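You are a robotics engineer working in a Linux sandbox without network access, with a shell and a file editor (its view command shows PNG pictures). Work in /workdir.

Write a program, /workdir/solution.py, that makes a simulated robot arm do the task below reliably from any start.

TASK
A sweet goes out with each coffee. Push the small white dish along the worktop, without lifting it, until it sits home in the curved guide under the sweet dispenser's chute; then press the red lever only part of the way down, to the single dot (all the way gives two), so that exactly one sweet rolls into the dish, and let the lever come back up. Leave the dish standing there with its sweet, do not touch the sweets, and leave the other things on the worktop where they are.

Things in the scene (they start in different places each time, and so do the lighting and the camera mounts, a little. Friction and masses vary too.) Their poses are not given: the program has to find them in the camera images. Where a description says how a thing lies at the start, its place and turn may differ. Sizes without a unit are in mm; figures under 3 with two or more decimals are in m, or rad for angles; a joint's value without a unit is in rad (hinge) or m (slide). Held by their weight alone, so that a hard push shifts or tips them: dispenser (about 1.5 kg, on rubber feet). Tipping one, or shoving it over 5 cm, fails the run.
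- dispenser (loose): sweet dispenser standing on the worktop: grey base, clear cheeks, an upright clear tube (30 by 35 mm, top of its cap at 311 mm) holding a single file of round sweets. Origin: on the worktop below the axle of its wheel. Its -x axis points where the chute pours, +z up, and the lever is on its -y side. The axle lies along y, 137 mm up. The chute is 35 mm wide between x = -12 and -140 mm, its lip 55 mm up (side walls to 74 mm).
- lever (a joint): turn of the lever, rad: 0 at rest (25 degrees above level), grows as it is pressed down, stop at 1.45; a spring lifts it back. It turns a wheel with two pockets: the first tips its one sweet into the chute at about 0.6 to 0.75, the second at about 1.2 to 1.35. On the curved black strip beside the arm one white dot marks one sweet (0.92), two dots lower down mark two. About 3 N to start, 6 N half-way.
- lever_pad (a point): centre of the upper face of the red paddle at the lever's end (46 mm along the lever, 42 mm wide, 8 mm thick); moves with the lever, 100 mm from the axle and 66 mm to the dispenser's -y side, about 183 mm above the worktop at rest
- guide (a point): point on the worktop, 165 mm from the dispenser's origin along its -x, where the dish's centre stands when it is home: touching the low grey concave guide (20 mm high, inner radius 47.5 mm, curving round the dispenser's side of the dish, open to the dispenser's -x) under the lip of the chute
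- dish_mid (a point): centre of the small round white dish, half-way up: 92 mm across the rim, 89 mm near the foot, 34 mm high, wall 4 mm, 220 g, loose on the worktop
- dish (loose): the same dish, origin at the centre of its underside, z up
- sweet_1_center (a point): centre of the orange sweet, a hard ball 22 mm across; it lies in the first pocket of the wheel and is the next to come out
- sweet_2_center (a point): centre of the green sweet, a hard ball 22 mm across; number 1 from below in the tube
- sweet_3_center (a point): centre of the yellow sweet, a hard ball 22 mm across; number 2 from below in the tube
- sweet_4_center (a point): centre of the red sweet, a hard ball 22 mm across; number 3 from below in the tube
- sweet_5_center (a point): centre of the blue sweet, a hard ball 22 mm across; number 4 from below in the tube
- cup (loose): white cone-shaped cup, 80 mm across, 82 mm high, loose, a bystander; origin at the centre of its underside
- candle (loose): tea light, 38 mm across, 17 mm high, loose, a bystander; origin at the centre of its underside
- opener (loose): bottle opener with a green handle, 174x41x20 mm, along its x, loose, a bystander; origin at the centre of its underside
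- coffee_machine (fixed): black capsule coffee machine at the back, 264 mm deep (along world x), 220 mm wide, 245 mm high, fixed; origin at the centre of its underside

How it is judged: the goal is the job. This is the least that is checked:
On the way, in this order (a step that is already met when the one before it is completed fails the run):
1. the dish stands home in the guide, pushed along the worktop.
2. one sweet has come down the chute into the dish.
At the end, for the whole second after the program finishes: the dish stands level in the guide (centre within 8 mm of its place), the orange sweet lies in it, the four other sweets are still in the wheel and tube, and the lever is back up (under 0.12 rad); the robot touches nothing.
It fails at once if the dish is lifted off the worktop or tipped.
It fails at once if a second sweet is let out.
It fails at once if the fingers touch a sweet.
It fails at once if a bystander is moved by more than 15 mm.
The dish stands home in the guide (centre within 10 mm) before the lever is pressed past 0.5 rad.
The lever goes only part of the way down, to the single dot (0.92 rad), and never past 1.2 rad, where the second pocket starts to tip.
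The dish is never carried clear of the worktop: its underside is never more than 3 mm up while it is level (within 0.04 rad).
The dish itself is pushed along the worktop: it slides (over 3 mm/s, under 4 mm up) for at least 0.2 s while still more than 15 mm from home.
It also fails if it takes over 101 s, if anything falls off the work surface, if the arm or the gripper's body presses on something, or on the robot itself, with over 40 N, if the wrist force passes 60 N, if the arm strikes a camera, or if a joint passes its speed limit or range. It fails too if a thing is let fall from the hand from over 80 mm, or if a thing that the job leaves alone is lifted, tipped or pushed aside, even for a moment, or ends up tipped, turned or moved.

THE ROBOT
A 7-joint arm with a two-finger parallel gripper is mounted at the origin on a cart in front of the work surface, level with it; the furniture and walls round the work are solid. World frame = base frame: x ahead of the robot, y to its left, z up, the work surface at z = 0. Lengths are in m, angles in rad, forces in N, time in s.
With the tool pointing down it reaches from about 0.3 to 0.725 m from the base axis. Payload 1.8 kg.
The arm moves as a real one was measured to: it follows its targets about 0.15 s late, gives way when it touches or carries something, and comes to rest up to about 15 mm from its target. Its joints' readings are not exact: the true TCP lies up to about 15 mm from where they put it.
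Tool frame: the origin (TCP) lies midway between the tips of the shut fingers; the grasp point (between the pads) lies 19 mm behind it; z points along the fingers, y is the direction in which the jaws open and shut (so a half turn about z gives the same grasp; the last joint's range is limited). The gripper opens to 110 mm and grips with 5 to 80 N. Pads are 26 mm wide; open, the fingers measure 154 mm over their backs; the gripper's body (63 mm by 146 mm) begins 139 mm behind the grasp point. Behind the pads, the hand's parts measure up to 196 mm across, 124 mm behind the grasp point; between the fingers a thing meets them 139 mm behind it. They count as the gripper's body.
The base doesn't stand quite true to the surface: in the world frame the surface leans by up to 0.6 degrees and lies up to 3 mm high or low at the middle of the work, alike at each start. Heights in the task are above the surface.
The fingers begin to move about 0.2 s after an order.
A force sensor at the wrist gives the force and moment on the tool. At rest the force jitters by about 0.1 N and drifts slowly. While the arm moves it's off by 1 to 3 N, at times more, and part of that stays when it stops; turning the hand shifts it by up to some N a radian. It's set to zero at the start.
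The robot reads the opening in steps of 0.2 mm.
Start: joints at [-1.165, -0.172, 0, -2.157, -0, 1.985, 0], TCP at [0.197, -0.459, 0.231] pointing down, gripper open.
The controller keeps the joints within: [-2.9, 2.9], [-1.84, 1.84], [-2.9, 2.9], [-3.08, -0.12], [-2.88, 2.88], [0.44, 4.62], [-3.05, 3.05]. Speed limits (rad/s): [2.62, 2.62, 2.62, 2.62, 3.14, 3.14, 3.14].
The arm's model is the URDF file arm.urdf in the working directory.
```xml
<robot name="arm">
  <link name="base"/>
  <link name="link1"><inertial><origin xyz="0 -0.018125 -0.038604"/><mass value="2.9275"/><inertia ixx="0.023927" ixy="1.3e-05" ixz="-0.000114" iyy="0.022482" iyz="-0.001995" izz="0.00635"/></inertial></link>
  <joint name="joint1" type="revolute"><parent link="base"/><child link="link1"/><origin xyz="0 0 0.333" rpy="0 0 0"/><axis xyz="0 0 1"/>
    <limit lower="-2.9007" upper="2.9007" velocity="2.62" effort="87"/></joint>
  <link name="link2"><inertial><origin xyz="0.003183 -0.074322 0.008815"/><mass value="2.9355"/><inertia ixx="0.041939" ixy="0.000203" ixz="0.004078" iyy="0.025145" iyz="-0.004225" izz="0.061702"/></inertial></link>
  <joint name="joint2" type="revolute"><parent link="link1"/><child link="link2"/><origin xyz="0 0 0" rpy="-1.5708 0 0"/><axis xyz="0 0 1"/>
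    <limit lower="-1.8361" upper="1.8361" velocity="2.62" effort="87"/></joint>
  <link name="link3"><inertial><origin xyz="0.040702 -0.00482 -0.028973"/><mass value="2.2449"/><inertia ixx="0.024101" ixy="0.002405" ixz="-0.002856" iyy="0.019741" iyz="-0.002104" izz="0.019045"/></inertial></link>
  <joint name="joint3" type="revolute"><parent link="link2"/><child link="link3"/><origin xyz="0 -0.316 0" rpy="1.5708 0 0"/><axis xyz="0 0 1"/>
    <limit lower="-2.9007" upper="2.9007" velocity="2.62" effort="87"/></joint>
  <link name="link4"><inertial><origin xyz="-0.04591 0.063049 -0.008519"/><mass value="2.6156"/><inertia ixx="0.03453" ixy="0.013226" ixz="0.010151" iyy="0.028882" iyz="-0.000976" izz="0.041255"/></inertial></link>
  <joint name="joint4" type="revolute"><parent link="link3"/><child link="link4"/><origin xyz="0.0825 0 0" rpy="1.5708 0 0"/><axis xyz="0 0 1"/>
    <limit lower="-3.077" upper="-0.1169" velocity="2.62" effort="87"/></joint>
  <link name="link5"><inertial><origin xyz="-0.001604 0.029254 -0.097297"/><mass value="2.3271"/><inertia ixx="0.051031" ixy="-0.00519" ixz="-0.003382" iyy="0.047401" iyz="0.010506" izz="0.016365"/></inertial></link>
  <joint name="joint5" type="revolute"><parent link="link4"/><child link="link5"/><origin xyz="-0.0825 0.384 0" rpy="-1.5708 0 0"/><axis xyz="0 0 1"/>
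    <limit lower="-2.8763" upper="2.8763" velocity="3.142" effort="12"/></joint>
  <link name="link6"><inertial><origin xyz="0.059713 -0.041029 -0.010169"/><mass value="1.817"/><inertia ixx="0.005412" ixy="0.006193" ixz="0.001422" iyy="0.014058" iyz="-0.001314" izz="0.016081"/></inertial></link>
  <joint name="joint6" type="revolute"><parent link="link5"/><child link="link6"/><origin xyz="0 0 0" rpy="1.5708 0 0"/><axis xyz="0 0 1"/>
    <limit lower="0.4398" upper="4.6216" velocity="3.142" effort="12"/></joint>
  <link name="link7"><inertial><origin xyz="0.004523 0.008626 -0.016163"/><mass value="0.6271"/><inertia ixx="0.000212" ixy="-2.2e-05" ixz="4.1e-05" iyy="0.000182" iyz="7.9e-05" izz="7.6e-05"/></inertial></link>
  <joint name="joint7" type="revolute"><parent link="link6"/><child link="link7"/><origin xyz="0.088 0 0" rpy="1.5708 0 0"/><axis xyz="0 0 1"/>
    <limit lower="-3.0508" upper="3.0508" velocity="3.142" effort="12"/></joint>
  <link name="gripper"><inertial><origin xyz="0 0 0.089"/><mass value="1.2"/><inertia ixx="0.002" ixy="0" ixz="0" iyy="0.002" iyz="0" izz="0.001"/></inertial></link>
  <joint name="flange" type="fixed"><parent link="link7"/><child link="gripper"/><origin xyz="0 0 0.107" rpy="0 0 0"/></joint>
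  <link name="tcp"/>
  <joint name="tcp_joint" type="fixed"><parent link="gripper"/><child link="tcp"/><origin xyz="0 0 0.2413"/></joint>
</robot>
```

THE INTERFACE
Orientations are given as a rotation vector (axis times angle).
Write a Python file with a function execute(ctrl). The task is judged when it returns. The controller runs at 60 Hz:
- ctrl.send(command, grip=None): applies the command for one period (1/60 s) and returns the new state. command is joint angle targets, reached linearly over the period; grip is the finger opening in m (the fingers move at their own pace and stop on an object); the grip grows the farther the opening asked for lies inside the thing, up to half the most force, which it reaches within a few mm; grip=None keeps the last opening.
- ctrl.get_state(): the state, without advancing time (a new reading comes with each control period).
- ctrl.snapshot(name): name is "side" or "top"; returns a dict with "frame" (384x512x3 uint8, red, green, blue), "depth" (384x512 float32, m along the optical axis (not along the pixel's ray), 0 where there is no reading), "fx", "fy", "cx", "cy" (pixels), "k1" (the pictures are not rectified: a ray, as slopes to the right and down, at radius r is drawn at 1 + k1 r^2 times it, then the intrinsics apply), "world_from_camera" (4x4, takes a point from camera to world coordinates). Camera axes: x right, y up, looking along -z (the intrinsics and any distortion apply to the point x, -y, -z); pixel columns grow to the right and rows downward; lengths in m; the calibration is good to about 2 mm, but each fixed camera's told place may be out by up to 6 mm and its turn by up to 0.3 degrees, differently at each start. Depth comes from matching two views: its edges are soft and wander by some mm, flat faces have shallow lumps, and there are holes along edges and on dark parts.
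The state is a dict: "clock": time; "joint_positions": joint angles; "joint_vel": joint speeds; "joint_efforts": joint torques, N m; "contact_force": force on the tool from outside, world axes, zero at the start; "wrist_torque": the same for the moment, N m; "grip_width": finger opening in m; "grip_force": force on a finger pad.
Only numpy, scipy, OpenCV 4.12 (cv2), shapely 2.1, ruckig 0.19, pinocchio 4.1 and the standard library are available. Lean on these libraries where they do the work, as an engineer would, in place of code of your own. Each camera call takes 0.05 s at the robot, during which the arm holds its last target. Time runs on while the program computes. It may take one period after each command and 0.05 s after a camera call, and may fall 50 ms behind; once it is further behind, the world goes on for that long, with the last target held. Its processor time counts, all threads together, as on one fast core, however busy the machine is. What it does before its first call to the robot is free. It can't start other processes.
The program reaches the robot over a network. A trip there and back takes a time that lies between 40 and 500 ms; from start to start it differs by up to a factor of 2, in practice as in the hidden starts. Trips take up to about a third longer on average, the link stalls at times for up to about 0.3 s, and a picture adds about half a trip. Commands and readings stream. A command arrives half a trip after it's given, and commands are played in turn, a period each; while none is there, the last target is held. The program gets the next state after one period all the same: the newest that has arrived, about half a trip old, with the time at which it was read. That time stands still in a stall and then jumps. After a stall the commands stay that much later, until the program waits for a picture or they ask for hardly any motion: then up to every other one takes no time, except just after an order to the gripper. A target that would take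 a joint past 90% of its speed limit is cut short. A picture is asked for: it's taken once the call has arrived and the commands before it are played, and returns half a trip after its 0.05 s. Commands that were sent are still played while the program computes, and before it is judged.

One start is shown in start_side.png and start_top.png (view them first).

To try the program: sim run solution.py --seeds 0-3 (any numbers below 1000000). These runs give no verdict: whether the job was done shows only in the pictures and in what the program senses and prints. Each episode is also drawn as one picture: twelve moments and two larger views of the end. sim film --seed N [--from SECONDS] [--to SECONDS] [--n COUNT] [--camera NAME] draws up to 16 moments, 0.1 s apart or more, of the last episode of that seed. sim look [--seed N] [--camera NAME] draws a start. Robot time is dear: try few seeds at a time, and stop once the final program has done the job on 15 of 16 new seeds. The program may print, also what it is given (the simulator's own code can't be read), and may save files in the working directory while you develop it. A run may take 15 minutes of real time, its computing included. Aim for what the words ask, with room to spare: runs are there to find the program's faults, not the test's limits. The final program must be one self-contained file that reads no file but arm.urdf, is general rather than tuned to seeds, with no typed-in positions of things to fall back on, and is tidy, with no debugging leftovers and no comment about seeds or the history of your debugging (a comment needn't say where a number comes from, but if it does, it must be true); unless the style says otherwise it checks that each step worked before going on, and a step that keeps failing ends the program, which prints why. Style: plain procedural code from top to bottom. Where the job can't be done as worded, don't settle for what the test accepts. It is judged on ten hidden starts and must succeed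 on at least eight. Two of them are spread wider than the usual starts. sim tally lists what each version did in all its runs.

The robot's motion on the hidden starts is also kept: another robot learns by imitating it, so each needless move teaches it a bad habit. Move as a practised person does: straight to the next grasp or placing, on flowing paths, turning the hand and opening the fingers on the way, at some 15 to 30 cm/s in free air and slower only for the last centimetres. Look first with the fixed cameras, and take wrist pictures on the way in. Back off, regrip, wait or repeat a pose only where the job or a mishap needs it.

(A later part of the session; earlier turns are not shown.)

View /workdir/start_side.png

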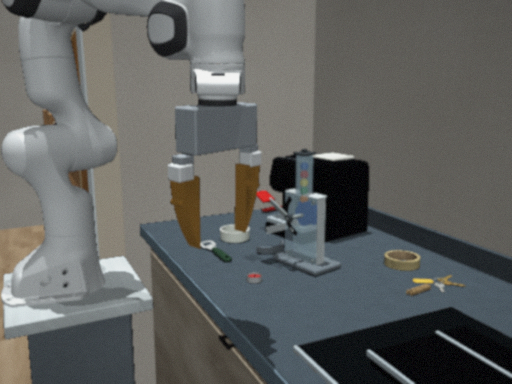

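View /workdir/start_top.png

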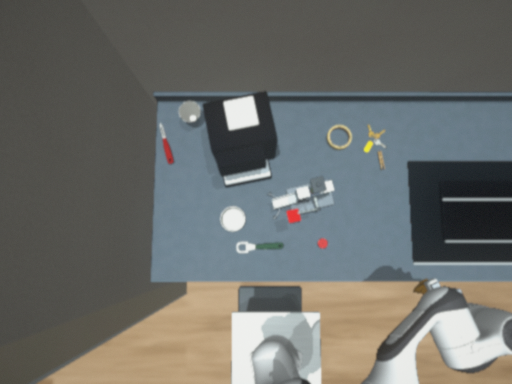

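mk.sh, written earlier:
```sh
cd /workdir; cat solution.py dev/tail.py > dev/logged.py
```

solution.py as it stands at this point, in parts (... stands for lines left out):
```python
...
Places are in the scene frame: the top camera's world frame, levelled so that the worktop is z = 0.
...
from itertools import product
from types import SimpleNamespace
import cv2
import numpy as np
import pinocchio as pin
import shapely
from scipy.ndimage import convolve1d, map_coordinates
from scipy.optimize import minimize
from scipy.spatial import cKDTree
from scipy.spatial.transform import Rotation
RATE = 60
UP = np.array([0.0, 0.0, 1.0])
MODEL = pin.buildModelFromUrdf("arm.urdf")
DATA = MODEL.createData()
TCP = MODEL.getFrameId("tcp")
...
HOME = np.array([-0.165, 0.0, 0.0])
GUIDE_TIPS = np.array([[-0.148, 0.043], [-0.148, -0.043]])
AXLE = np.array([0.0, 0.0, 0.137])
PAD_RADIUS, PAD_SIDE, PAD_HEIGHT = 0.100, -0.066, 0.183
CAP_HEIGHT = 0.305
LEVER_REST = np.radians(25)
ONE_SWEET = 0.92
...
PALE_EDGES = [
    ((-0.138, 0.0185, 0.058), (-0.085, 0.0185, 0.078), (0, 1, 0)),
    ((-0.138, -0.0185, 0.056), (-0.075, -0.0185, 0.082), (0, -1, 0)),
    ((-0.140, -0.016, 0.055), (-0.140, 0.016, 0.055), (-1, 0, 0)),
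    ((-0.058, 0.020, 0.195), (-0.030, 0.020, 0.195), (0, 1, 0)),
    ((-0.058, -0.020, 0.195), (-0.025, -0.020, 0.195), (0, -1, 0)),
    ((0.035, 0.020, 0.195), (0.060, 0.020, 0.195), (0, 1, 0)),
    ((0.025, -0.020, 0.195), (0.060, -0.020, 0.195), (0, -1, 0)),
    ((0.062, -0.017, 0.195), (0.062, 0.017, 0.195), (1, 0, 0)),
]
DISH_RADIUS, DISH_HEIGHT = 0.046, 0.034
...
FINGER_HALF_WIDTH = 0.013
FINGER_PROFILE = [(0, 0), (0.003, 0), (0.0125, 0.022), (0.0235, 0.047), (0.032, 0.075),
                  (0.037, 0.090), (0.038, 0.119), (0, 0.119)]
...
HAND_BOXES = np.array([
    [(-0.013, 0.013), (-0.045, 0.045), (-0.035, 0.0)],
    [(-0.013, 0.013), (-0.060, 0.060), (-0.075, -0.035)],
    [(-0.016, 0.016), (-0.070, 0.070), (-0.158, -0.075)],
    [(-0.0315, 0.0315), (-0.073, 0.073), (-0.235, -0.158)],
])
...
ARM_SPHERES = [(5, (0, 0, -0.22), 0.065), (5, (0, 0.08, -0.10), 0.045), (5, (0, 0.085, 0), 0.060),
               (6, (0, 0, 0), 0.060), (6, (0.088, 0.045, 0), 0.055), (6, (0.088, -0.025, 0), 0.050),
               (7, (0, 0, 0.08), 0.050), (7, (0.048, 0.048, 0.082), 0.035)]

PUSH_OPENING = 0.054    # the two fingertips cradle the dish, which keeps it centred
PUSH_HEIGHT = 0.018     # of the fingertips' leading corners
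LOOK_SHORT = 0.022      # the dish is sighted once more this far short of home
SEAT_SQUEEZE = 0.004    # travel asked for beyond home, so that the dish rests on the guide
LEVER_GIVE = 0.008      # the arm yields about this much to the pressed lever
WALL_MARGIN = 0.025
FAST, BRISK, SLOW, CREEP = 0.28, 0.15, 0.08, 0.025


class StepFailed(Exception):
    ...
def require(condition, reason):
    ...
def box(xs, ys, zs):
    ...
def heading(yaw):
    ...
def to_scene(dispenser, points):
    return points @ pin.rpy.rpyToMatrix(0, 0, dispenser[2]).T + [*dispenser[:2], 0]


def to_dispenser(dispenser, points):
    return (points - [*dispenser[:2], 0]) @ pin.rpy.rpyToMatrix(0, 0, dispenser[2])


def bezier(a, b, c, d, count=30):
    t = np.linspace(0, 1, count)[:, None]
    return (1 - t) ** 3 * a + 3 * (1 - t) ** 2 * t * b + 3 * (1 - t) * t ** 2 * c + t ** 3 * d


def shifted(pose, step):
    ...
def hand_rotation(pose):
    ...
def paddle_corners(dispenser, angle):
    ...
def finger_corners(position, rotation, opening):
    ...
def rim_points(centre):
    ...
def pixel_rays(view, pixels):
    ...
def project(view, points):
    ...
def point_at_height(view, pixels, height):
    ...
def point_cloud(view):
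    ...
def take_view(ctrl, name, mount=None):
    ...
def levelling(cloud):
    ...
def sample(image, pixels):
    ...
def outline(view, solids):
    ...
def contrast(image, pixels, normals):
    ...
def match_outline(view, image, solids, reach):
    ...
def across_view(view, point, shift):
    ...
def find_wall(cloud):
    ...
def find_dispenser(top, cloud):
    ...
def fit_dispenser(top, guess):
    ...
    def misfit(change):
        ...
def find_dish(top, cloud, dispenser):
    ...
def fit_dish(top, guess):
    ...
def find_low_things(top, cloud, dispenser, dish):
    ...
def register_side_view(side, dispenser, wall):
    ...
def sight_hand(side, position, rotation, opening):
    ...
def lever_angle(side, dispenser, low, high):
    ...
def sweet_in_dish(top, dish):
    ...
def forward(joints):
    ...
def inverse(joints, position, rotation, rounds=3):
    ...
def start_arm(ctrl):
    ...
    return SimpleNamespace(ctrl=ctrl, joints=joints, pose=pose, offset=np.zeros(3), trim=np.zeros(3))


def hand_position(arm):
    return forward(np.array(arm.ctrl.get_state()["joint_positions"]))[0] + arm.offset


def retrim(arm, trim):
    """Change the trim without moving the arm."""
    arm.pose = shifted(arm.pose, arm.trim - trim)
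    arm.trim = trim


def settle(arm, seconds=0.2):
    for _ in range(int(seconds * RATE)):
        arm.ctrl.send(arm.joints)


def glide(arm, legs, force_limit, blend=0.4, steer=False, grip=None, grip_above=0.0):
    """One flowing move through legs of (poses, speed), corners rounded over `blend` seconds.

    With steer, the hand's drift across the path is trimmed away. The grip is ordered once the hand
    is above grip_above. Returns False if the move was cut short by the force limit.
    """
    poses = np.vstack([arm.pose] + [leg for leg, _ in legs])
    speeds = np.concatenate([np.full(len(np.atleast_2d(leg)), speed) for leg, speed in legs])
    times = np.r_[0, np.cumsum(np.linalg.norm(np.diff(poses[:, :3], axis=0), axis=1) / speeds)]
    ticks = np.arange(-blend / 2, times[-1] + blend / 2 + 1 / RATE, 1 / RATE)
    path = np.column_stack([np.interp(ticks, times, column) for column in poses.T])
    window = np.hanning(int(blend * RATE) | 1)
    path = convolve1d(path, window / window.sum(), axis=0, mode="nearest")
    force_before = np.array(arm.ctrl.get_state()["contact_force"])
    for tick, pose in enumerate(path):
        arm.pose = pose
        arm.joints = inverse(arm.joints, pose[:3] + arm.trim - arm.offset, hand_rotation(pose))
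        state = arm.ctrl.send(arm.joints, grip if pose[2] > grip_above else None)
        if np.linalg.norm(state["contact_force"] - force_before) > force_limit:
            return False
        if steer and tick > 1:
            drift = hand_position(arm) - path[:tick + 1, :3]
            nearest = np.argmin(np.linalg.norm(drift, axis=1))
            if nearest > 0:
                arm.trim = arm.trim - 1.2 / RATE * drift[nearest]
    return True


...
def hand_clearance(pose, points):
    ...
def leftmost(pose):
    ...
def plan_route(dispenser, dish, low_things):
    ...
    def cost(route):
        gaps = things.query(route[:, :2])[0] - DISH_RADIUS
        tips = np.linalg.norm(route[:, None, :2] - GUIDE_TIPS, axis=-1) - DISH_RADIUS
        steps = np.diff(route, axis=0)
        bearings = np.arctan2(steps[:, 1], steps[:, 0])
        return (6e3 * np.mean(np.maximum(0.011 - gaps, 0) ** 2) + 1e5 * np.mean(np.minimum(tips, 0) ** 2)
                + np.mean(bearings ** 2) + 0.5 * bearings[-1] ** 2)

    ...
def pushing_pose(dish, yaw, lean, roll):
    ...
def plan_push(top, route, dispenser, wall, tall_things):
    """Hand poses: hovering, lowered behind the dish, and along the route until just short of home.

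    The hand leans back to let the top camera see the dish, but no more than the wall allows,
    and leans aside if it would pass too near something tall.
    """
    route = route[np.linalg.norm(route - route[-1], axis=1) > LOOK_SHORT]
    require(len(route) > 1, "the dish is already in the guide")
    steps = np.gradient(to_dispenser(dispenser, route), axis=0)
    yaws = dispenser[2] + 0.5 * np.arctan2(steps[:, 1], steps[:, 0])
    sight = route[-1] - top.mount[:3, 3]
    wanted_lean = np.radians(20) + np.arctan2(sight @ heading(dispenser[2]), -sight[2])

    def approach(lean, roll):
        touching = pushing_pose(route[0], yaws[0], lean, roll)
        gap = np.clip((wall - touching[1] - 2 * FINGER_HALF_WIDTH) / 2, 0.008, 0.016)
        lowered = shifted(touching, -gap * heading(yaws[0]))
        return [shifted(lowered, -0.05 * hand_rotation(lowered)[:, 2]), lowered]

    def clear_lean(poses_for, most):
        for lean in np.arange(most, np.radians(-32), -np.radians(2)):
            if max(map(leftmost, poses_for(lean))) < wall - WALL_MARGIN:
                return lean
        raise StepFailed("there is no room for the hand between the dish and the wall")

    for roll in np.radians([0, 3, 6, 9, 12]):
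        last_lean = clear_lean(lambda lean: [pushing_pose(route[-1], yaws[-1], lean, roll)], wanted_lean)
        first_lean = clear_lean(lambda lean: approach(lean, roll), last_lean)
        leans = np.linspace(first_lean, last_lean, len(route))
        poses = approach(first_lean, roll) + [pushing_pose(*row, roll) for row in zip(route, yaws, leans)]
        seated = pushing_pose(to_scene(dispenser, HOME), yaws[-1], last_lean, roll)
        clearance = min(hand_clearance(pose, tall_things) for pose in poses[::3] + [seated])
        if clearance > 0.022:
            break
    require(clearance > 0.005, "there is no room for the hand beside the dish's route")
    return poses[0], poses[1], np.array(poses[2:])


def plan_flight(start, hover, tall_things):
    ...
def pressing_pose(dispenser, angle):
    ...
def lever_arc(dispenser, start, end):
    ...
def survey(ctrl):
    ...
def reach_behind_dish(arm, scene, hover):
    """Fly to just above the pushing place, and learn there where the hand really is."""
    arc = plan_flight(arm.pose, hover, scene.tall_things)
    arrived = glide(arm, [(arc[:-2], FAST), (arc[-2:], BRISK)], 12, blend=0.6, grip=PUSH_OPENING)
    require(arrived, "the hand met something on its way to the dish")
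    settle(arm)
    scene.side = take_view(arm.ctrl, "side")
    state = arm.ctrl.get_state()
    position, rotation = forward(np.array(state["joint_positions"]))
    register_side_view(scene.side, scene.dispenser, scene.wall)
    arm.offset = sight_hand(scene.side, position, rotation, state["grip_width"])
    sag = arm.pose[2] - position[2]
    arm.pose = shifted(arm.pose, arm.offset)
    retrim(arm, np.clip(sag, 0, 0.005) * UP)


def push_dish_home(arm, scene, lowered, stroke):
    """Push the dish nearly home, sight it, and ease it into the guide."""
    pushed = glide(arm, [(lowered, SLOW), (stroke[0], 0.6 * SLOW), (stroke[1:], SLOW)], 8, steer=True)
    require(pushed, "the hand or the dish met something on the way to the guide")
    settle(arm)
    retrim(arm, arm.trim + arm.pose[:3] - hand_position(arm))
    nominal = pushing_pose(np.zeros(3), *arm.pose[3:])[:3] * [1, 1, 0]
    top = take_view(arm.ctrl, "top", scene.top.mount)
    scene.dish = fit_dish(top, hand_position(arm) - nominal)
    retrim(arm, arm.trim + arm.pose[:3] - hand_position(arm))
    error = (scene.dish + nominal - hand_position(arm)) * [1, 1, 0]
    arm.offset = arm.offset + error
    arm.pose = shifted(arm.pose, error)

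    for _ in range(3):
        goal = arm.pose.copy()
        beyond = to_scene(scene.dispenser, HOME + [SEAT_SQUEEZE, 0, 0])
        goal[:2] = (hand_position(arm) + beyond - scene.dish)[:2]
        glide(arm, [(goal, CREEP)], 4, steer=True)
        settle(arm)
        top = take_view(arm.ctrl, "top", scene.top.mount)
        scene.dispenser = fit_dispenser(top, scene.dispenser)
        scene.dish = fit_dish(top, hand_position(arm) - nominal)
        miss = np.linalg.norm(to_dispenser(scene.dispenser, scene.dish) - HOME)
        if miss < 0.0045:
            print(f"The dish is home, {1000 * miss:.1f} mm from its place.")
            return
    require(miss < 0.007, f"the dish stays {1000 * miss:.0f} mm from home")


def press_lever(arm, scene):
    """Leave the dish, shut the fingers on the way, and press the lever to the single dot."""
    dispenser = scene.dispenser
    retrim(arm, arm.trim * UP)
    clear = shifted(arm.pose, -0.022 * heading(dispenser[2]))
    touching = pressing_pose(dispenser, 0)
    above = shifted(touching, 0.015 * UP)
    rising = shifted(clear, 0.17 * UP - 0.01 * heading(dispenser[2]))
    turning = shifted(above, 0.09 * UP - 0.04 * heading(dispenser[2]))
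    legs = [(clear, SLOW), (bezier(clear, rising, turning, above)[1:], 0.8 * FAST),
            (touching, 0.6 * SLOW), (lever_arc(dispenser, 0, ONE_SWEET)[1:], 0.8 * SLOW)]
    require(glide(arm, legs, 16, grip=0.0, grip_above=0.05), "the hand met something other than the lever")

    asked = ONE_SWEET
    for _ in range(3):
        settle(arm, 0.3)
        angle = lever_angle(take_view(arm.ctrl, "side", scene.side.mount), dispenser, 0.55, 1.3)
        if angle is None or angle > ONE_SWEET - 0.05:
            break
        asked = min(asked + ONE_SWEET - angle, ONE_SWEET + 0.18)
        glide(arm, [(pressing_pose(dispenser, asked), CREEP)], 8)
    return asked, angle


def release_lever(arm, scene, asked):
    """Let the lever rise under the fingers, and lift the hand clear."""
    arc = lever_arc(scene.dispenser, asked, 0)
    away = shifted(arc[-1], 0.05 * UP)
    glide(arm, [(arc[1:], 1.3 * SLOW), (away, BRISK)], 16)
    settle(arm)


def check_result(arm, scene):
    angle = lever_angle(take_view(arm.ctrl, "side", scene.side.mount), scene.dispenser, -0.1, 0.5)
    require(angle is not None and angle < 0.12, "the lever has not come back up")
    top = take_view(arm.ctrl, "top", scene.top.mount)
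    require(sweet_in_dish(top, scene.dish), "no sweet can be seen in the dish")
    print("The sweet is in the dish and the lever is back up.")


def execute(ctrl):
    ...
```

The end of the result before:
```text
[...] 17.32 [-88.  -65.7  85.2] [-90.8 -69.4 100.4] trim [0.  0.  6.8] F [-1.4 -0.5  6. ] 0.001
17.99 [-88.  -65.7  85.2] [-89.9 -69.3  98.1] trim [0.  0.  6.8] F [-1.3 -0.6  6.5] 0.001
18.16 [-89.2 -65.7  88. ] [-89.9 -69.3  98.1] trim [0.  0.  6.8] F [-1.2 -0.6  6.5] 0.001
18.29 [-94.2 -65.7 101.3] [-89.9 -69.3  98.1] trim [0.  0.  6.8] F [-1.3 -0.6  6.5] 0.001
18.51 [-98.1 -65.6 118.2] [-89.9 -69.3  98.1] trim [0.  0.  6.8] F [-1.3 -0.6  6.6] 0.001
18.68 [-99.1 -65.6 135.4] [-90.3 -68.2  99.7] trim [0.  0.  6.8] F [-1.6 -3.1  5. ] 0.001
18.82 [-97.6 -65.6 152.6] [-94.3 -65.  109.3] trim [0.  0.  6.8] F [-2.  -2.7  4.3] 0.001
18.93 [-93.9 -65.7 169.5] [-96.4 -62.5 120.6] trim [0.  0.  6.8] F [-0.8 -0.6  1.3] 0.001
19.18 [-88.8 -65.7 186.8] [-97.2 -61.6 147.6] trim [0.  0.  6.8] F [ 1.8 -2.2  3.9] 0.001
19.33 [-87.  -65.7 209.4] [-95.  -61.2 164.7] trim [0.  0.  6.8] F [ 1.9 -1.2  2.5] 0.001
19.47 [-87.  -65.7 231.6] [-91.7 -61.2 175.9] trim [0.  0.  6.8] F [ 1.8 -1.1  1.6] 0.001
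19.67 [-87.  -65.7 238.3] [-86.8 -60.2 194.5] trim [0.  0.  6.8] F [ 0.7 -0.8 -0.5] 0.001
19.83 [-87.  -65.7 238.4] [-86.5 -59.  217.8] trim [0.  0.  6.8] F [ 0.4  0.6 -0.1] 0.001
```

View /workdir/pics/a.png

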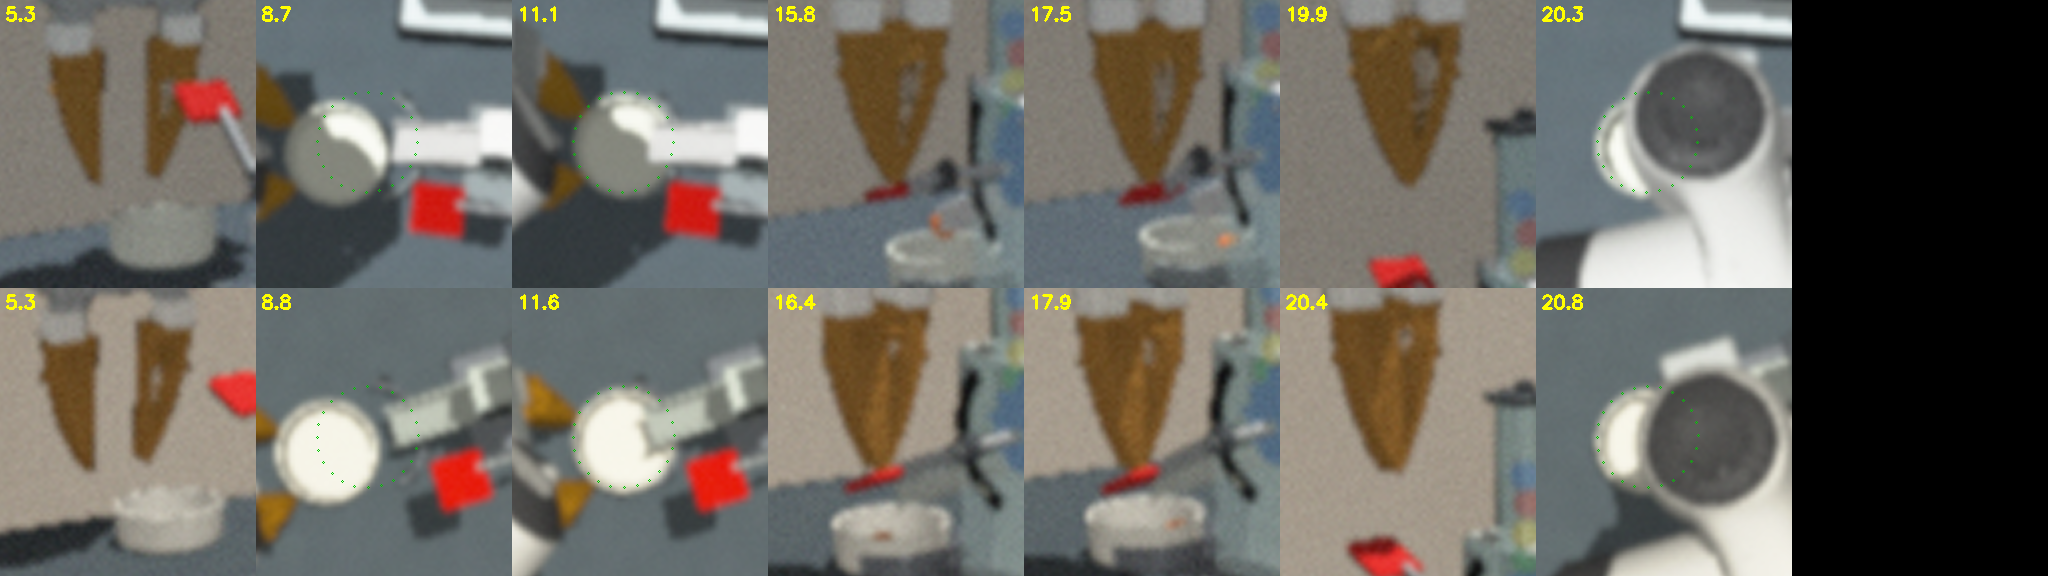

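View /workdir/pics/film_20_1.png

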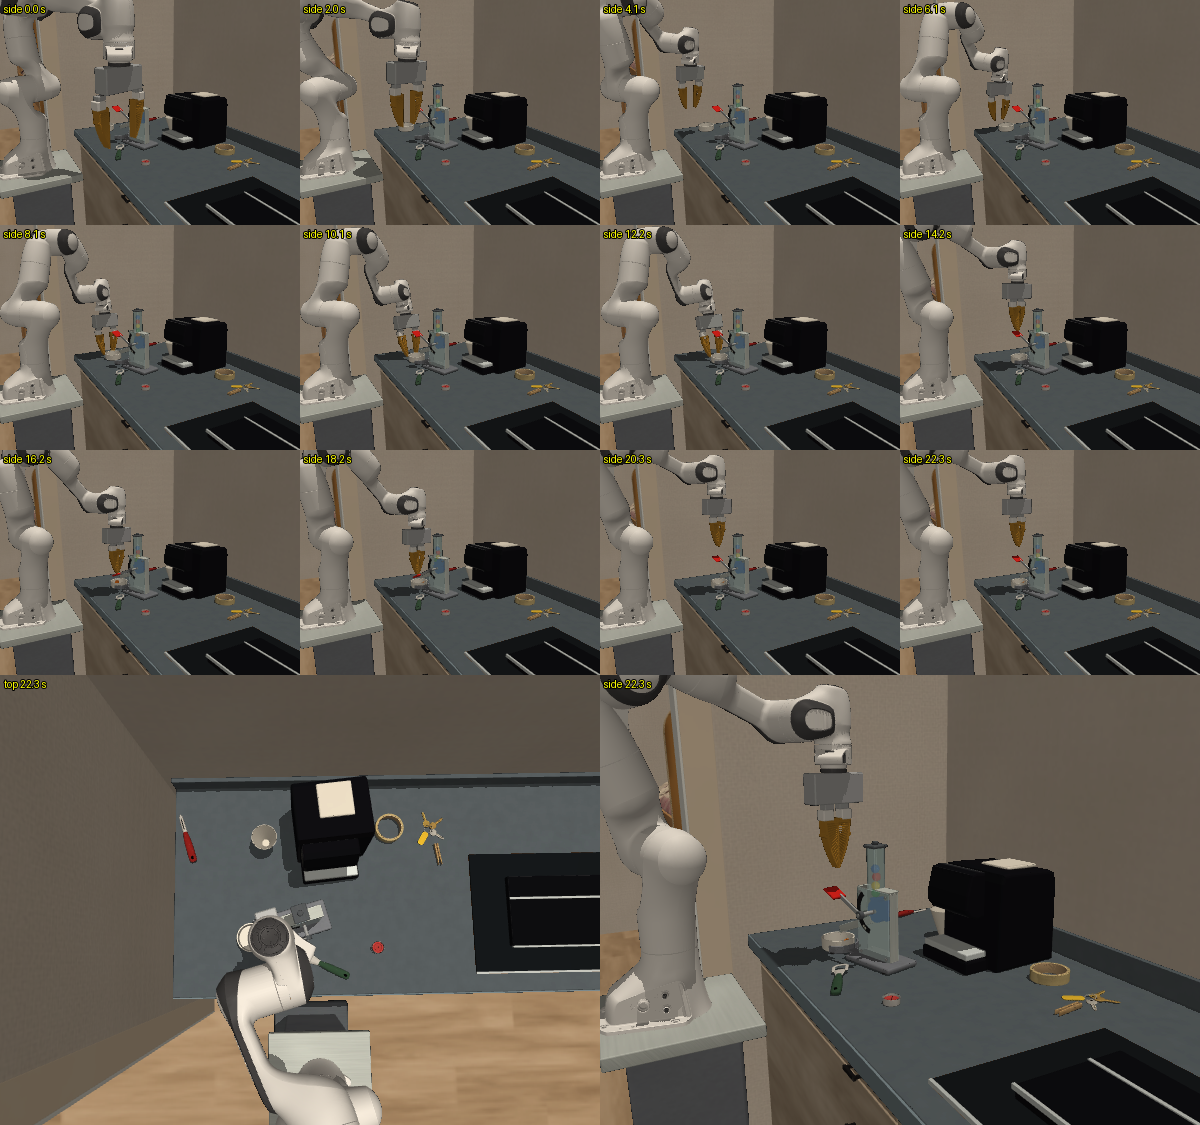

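```bash
cd /workdir; python - <<'E'
s=open('solution.py').read()
def rep(a,b):
    global s
    assert s.count(a)==1,a
    s=s.replace(a,b)
rep('''        if steer and tick > 1:
            drift = hand_position(arm) - path[:tick + 1, :3]
            nearest = np.argmin(np.linalg.norm(drift, axis=1))
            if nearest > 0:
                arm.trim = arm.trim - 1.2 / RATE * drift[nearest]
''','''        if steer:
            drifts = hand_position(arm) - path[:tick + 1, :3]
            nearest = np.argmin(np.linalg.norm(drifts, axis=1))
            if nearest > 0 and path[nearest, 2] < PUSH_HEIGHT + 0.002:
                ahead = heading(pose[3])
                arm.trim = arm.trim - 1.2 / RATE * (drifts[nearest] - drifts[nearest] @ ahead * ahead)
''')
rep("With steer, the hand's drift across the path is trimmed away. The grip is ordered once the hand\n    is above grip_above. Returns False if the move was cut short by the force limit.",
"With steer, drift across the path is trimmed away while the hand is down at pushing height.\n    The grip is ordered above grip_above. Returns False if the force limit cut the move short.")
rep("0.5 * np.arctan2(steps","0.8 * np.arctan2(steps")
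rep("+ 0.5 * bearings[-1] ** 2","+ bearings[-1] ** 2")
rep("retrim(arm, arm.trim * UP)","retrim(arm, np.zeros(3))")
rep('''    retrim(arm, arm.trim + arm.pose[:3] - hand_position(arm))
    nominal''','''    nominal''')
rep('''def retrim(arm, trim):
    """Change the trim without moving the arm."""
    arm.pose = shifted(arm.pose, arm.trim - trim)
    arm.trim = trim
''','''def recalibrate(arm, offset=None, trim=None):
    """Change the corrections without moving the arm."""
    target = arm.pose[:3] + arm.trim - arm.offset
    arm.offset = arm.offset if offset is None else offset
    arm.trim = arm.trim if trim is None else trim
    arm.pose = np.r_[target - arm.trim + arm.offset, arm.pose[3:]]
''')
rep('''    arm.offset = sight_hand(scene.side, position, rotation, state["grip_width"])
    sag = arm.pose[2] - position[2]
    arm.pose = shifted(arm.pose, arm.offset)
    retrim(arm, np.clip(sag, 0, 0.005) * UP)
''','''    sag = np.clip(arm.pose[2] - position[2], 0, 0.007)
    recalibrate(arm, offset=sight_hand(scene.side, position, rotation, state["grip_width"]), trim=sag * UP)
''')
rep('''    retrim(arm, arm.trim + arm.pose[:3] - hand_position(arm))
    error = (scene.dish + nominal - hand_position(arm)) * [1, 1, 0]
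    arm.offset = arm.offset + error
    arm.pose = shifted(arm.pose, error)
''','''    position = hand_position(arm)
    recalibrate(arm, offset=arm.offset + (scene.dish + nominal - position) * [1, 1, 0],
                trim=arm.trim + arm.pose[:3] - position)
''')
rep("retrim(arm, np.zeros(3))","recalibrate(arm, trim=np.zeros(3))")
rep("SEAT_SQUEEZE = 0.004","SEAT_SQUEEZE = 0.002")
rep('''    """Let the lever rise under the fingers, and lift the hand clear."""
    arc = lever_arc(scene.dispenser, asked, 0)
    away = shifted(arc[-1], 0.05 * UP)
    glide(arm, [(arc[1:], 1.3 * SLOW), (away, BRISK)], 16)
''','''    """Let the lever rise under the fingers, and draw the hand away so that the dish can be seen."""
    arc = lever_arc(scene.dispenser, asked, 0)
    clear = shifted(arc[-1], 0.025 * UP)
    away = shifted(clear, to_scene((0, 0, scene.dispenser[2]), np.array([0.04, -0.11, 0.04])))
    glide(arm, [(arc[1:], 1.3 * SLOW), (clear, BRISK), (away, 0.8 * FAST)], 16)
''')
rep('''    require(sweet_in_dish(top, scene.dish), "no sweet can be seen in the dish")
''','''    dish = fit_dish(top, scene.dish)
    require(distance_from_home(scene.dispenser, dish) < 0.008, "the dish has left the guide")
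    require(sweet_in_dish(top, dish), "no sweet can be seen in the dish")
''')
rep("np.linalg.norm(to_dispenser(scene.dispenser, scene.dish) - HOME)","distance_from_home(scene.dispenser, scene.dish)")
rep('''def bezier(''','''def distance_from_home(dispenser, dish):
    return np.linalg.norm(to_dispenser(dispenser, dish) - HOME)


def bezier(''')
open('solution.py','w').write(s)
E
cat > dev/mv.py <<'E'
import sys,pickle,glob;sys.path.insert(0,'.')
from solution import *
np.set_printoptions(linewidth=200,suppress=True,precision=1)
class C:
    def snapshot(s,n):return s.t
for f in sys.argv[1:]:
    d=pickle.load(open(f,'rb'));o=[];D=d['d0']
    for n,t,s,i in d['pics']:
        if n!='top':continue
        c=C();c.t=t;v=take_view(c,n,d['mounts'][n]);P=paddle_corners(D,0);sh,sc=match_outline(v,v.red,[P],3)
        o.append(str(to_dispenser([0,0,D[2]],across_view(v,P.mean(0),sh))[:2]*1e3) if sc>.5 else '-')
    print(f,'paddle shift',*o)
E
python dev/mv.py data/run_*; rm data/run_*; sh dev/mk.sh; sim run dev/logged.py --seeds 9,20,72,1 ; python dev/mv.py data/run_*;python dev/show.py data/run_*
```

View /workdir/pics/a.png

```text
data/run_218744816.pkl paddle shift [ 0.3 -1. ] [ 0.3 -1. ] [-0.5 -0.9] -
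data/run_218746959.pkl paddle shift [ 0.7 -0.4] [ 0.7 -0.4] [ 0.7 -0.4] -
seed 9: ran (8.61 s, 0.21 s of it while the program computed)
  peaks (forces smoothed over 0.04 s; joint_speed as a share of its limit): {'wrist_N': 11.68, 'joint_speed': 0.47}
  printed:
    disp [ 534.7 -144.2  -78. ] dish [-125.1  -17.9    0. ]
    ang [-40.9  22.1  12. ] [-88.9  22.1  12. ]
      4.5 offset [  4.5  10.3 -11.1]
    Stopped: the hand or the dish met something on the way to the guide.
    /workdir/data/run_218863213.pkl
seed 20: ran (20.54 s, 0.14 s of it while the program computed)
  peaks (forces smoothed over 0.04 s; joint_speed as a share of its limit): {'wrist_N': 7.12, 'joint_speed': 0.44}
  printed:
    disp [ 591.9 -165.6  -83.3] dish [-163.3   -2.     0. ]
    ang [-82.8  22.7   9. ] [-82.8  22.7   9. ]
      5.0 offset [ -8.8   0.5 -10.4]
      8.8 dish [-15.1  -3.3] vs guess [ 5.4 -3.3] z 12.8 trim [1.1 0.1 5.2] F [ 0.4  0.4 -0.6] home moved [ 0. -0.]
     10.7 dish [-0.2  0.1] vs guess [-1.  -0.1] z 12.8 trim [0.6 2.1 5.4] F [ 0.1  0.6 -0.4] home moved [-0.  -0.8]
    The dish is home, 0.3 mm from its place.
     15.6 lever 0.8800000000000003 tcp [-91.2 -69.8  97.9] F [0.1 2.  5.9]
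    The lever went down to 0.88 rad.
     18.5 lever -5.551115123125783e-17 tcp [ -44.9 -176.   252.5] F [ 0.3  0.  -0. ]
     19.1 dish [-1.2  0.2] vs guess [-0.9  0.1] z 252.5 trim [0. 0. 0.] F [ 0.4 -0.  -0.1] home moved [-0.  -0.8]
    The sweet is in the dish and the lever is back up.
    /workdir/data/run_218888649.pkl
seed 72: ran (21.69 s, 0.23 s of it while the program computed)
  peaks (forces smoothed over 0.04 s; joint_speed as a share of its limit): {'wrist_N': 6.5, 'joint_speed': 0.4}
  printed:
    disp [ 540.3 -144.   -92.6] dish [-157.9   39.5    0. ]
    ang [-104.2   20.7    9. ] [-99.4  20.7   9. ]
      5.1 offset [  4.    5.6 -15.4]
      8.7 dish [-20.2  -7.9] vs guess [ 5.4 -7.2] z 14.3 trim [ 0.  -0.   5.2] F [0.1 0.3 0.1] home moved [-0. -0.]
     10.7 dish [-1.3 -0.2] vs guess [-1.6  0.1] z 13.9 trim [2.3 1.5 4.5] F [-0.3  0.6  0.2] home moved [0.5 0.2]
    The dish is home, 1.4 mm from its place.
     15.5 lever 0.8500000000000003 tcp [-91.9 -69.4  97.3] F [-0.2  2.3  5.6]
     16.9 lever 0.9100000000000004 tcp [-90.3 -69.3  92.3] F [-0.4  1.   6.6]
    The lever went down to 0.91 rad.
     19.8 lever 0.019999999999999934 tcp [ -45.9 -176.2  252.4] F [ 0.  -0.1  0. ]
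     20.2 dish [-1.9  1.2] vs guess [-0.5  1.4] z 252.4 trim [0. 0. 0.] F [ 0.  -0.2  0.2] home moved [0.5 0.2]
    The sweet is in the dish and the lever is back up.
    /workdir/data/run_218890945.pkl
seed 1: ran (20.67 s, 0.13 s of it while the program computed)
  peaks (forces smoothed over 0.04 s; joint_speed as a share of its limit): {'wrist_N': 7.22, 'joint_speed': 0.38}
  printed:
    disp [494.1  58.  -73.8] dish [-153.7   21.3    0. ]
    ang [-80.3  -7.5   0. ] [-78.6  14.5   0. ]
      5.2 offset [-9.9 11.6 -8.5]
      8.8 dish [-31.6  -1.1] vs guess [ 3.2 -2.9] z 14.9 trim [-4.  -0.7  8.2] F [-0.3  0.5 -0.4] home moved [-0.  0.]
     11.3 dish [-1.4 -2.8] vs guess [-2.2 -1.7] z 17.6 trim [-0.4 -8.4  7.5] F [ 0.2  3.8 -0.3] home moved [1.2 0.8]
    The dish is home, 3.2 mm from its place.
     16.1 lever 0.9000000000000004 tcp [-91.1 -69.7  97.7] F [-1.4  2.5  5.7]
    The lever went down to 0.90 rad.
     18.8 lever -5.551115123125783e-17 tcp [ -46.8 -175.9  252.8] F [ 0.  -0.1 -0.3]
     19.2 dish [-2.9 -2.9] vs guess [-1.5 -0.1] z 252.3 trim [0. 0. 0.] F [ 0.2 -0.2  0.2] home moved [1.2 0.8]
    The sweet is in the dish and the lever is back up.
    /workdir/data/run_218887660.pkl
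seed 1 drawn, picture: /workdir/pics/film_24_1.png
seed 9 drawn, picture: /workdir/pics/film_24_9.png
seed 20 drawn, picture: /workdir/pics/film_24_20.png
seed 72 drawn, picture: /workdir/pics/film_24_72.png
4 run
data/run_218863213.pkl paddle shift [0.7 0.1]
data/run_218887660.pkl paddle shift [ 0.7 -0.4] [ 0.7 -0.4] [ 0.7 -0.4] [ 0.7 -0.4]
data/run_218888649.pkl paddle shift [0.7 0.1] [0.7 0.1] [0.7 0.1] [0.7 0.1]
data/run_218890945.pkl paddle shift [1.  0.2] [1.  0.2] [1.  0.2] [1.6 0.5]
```

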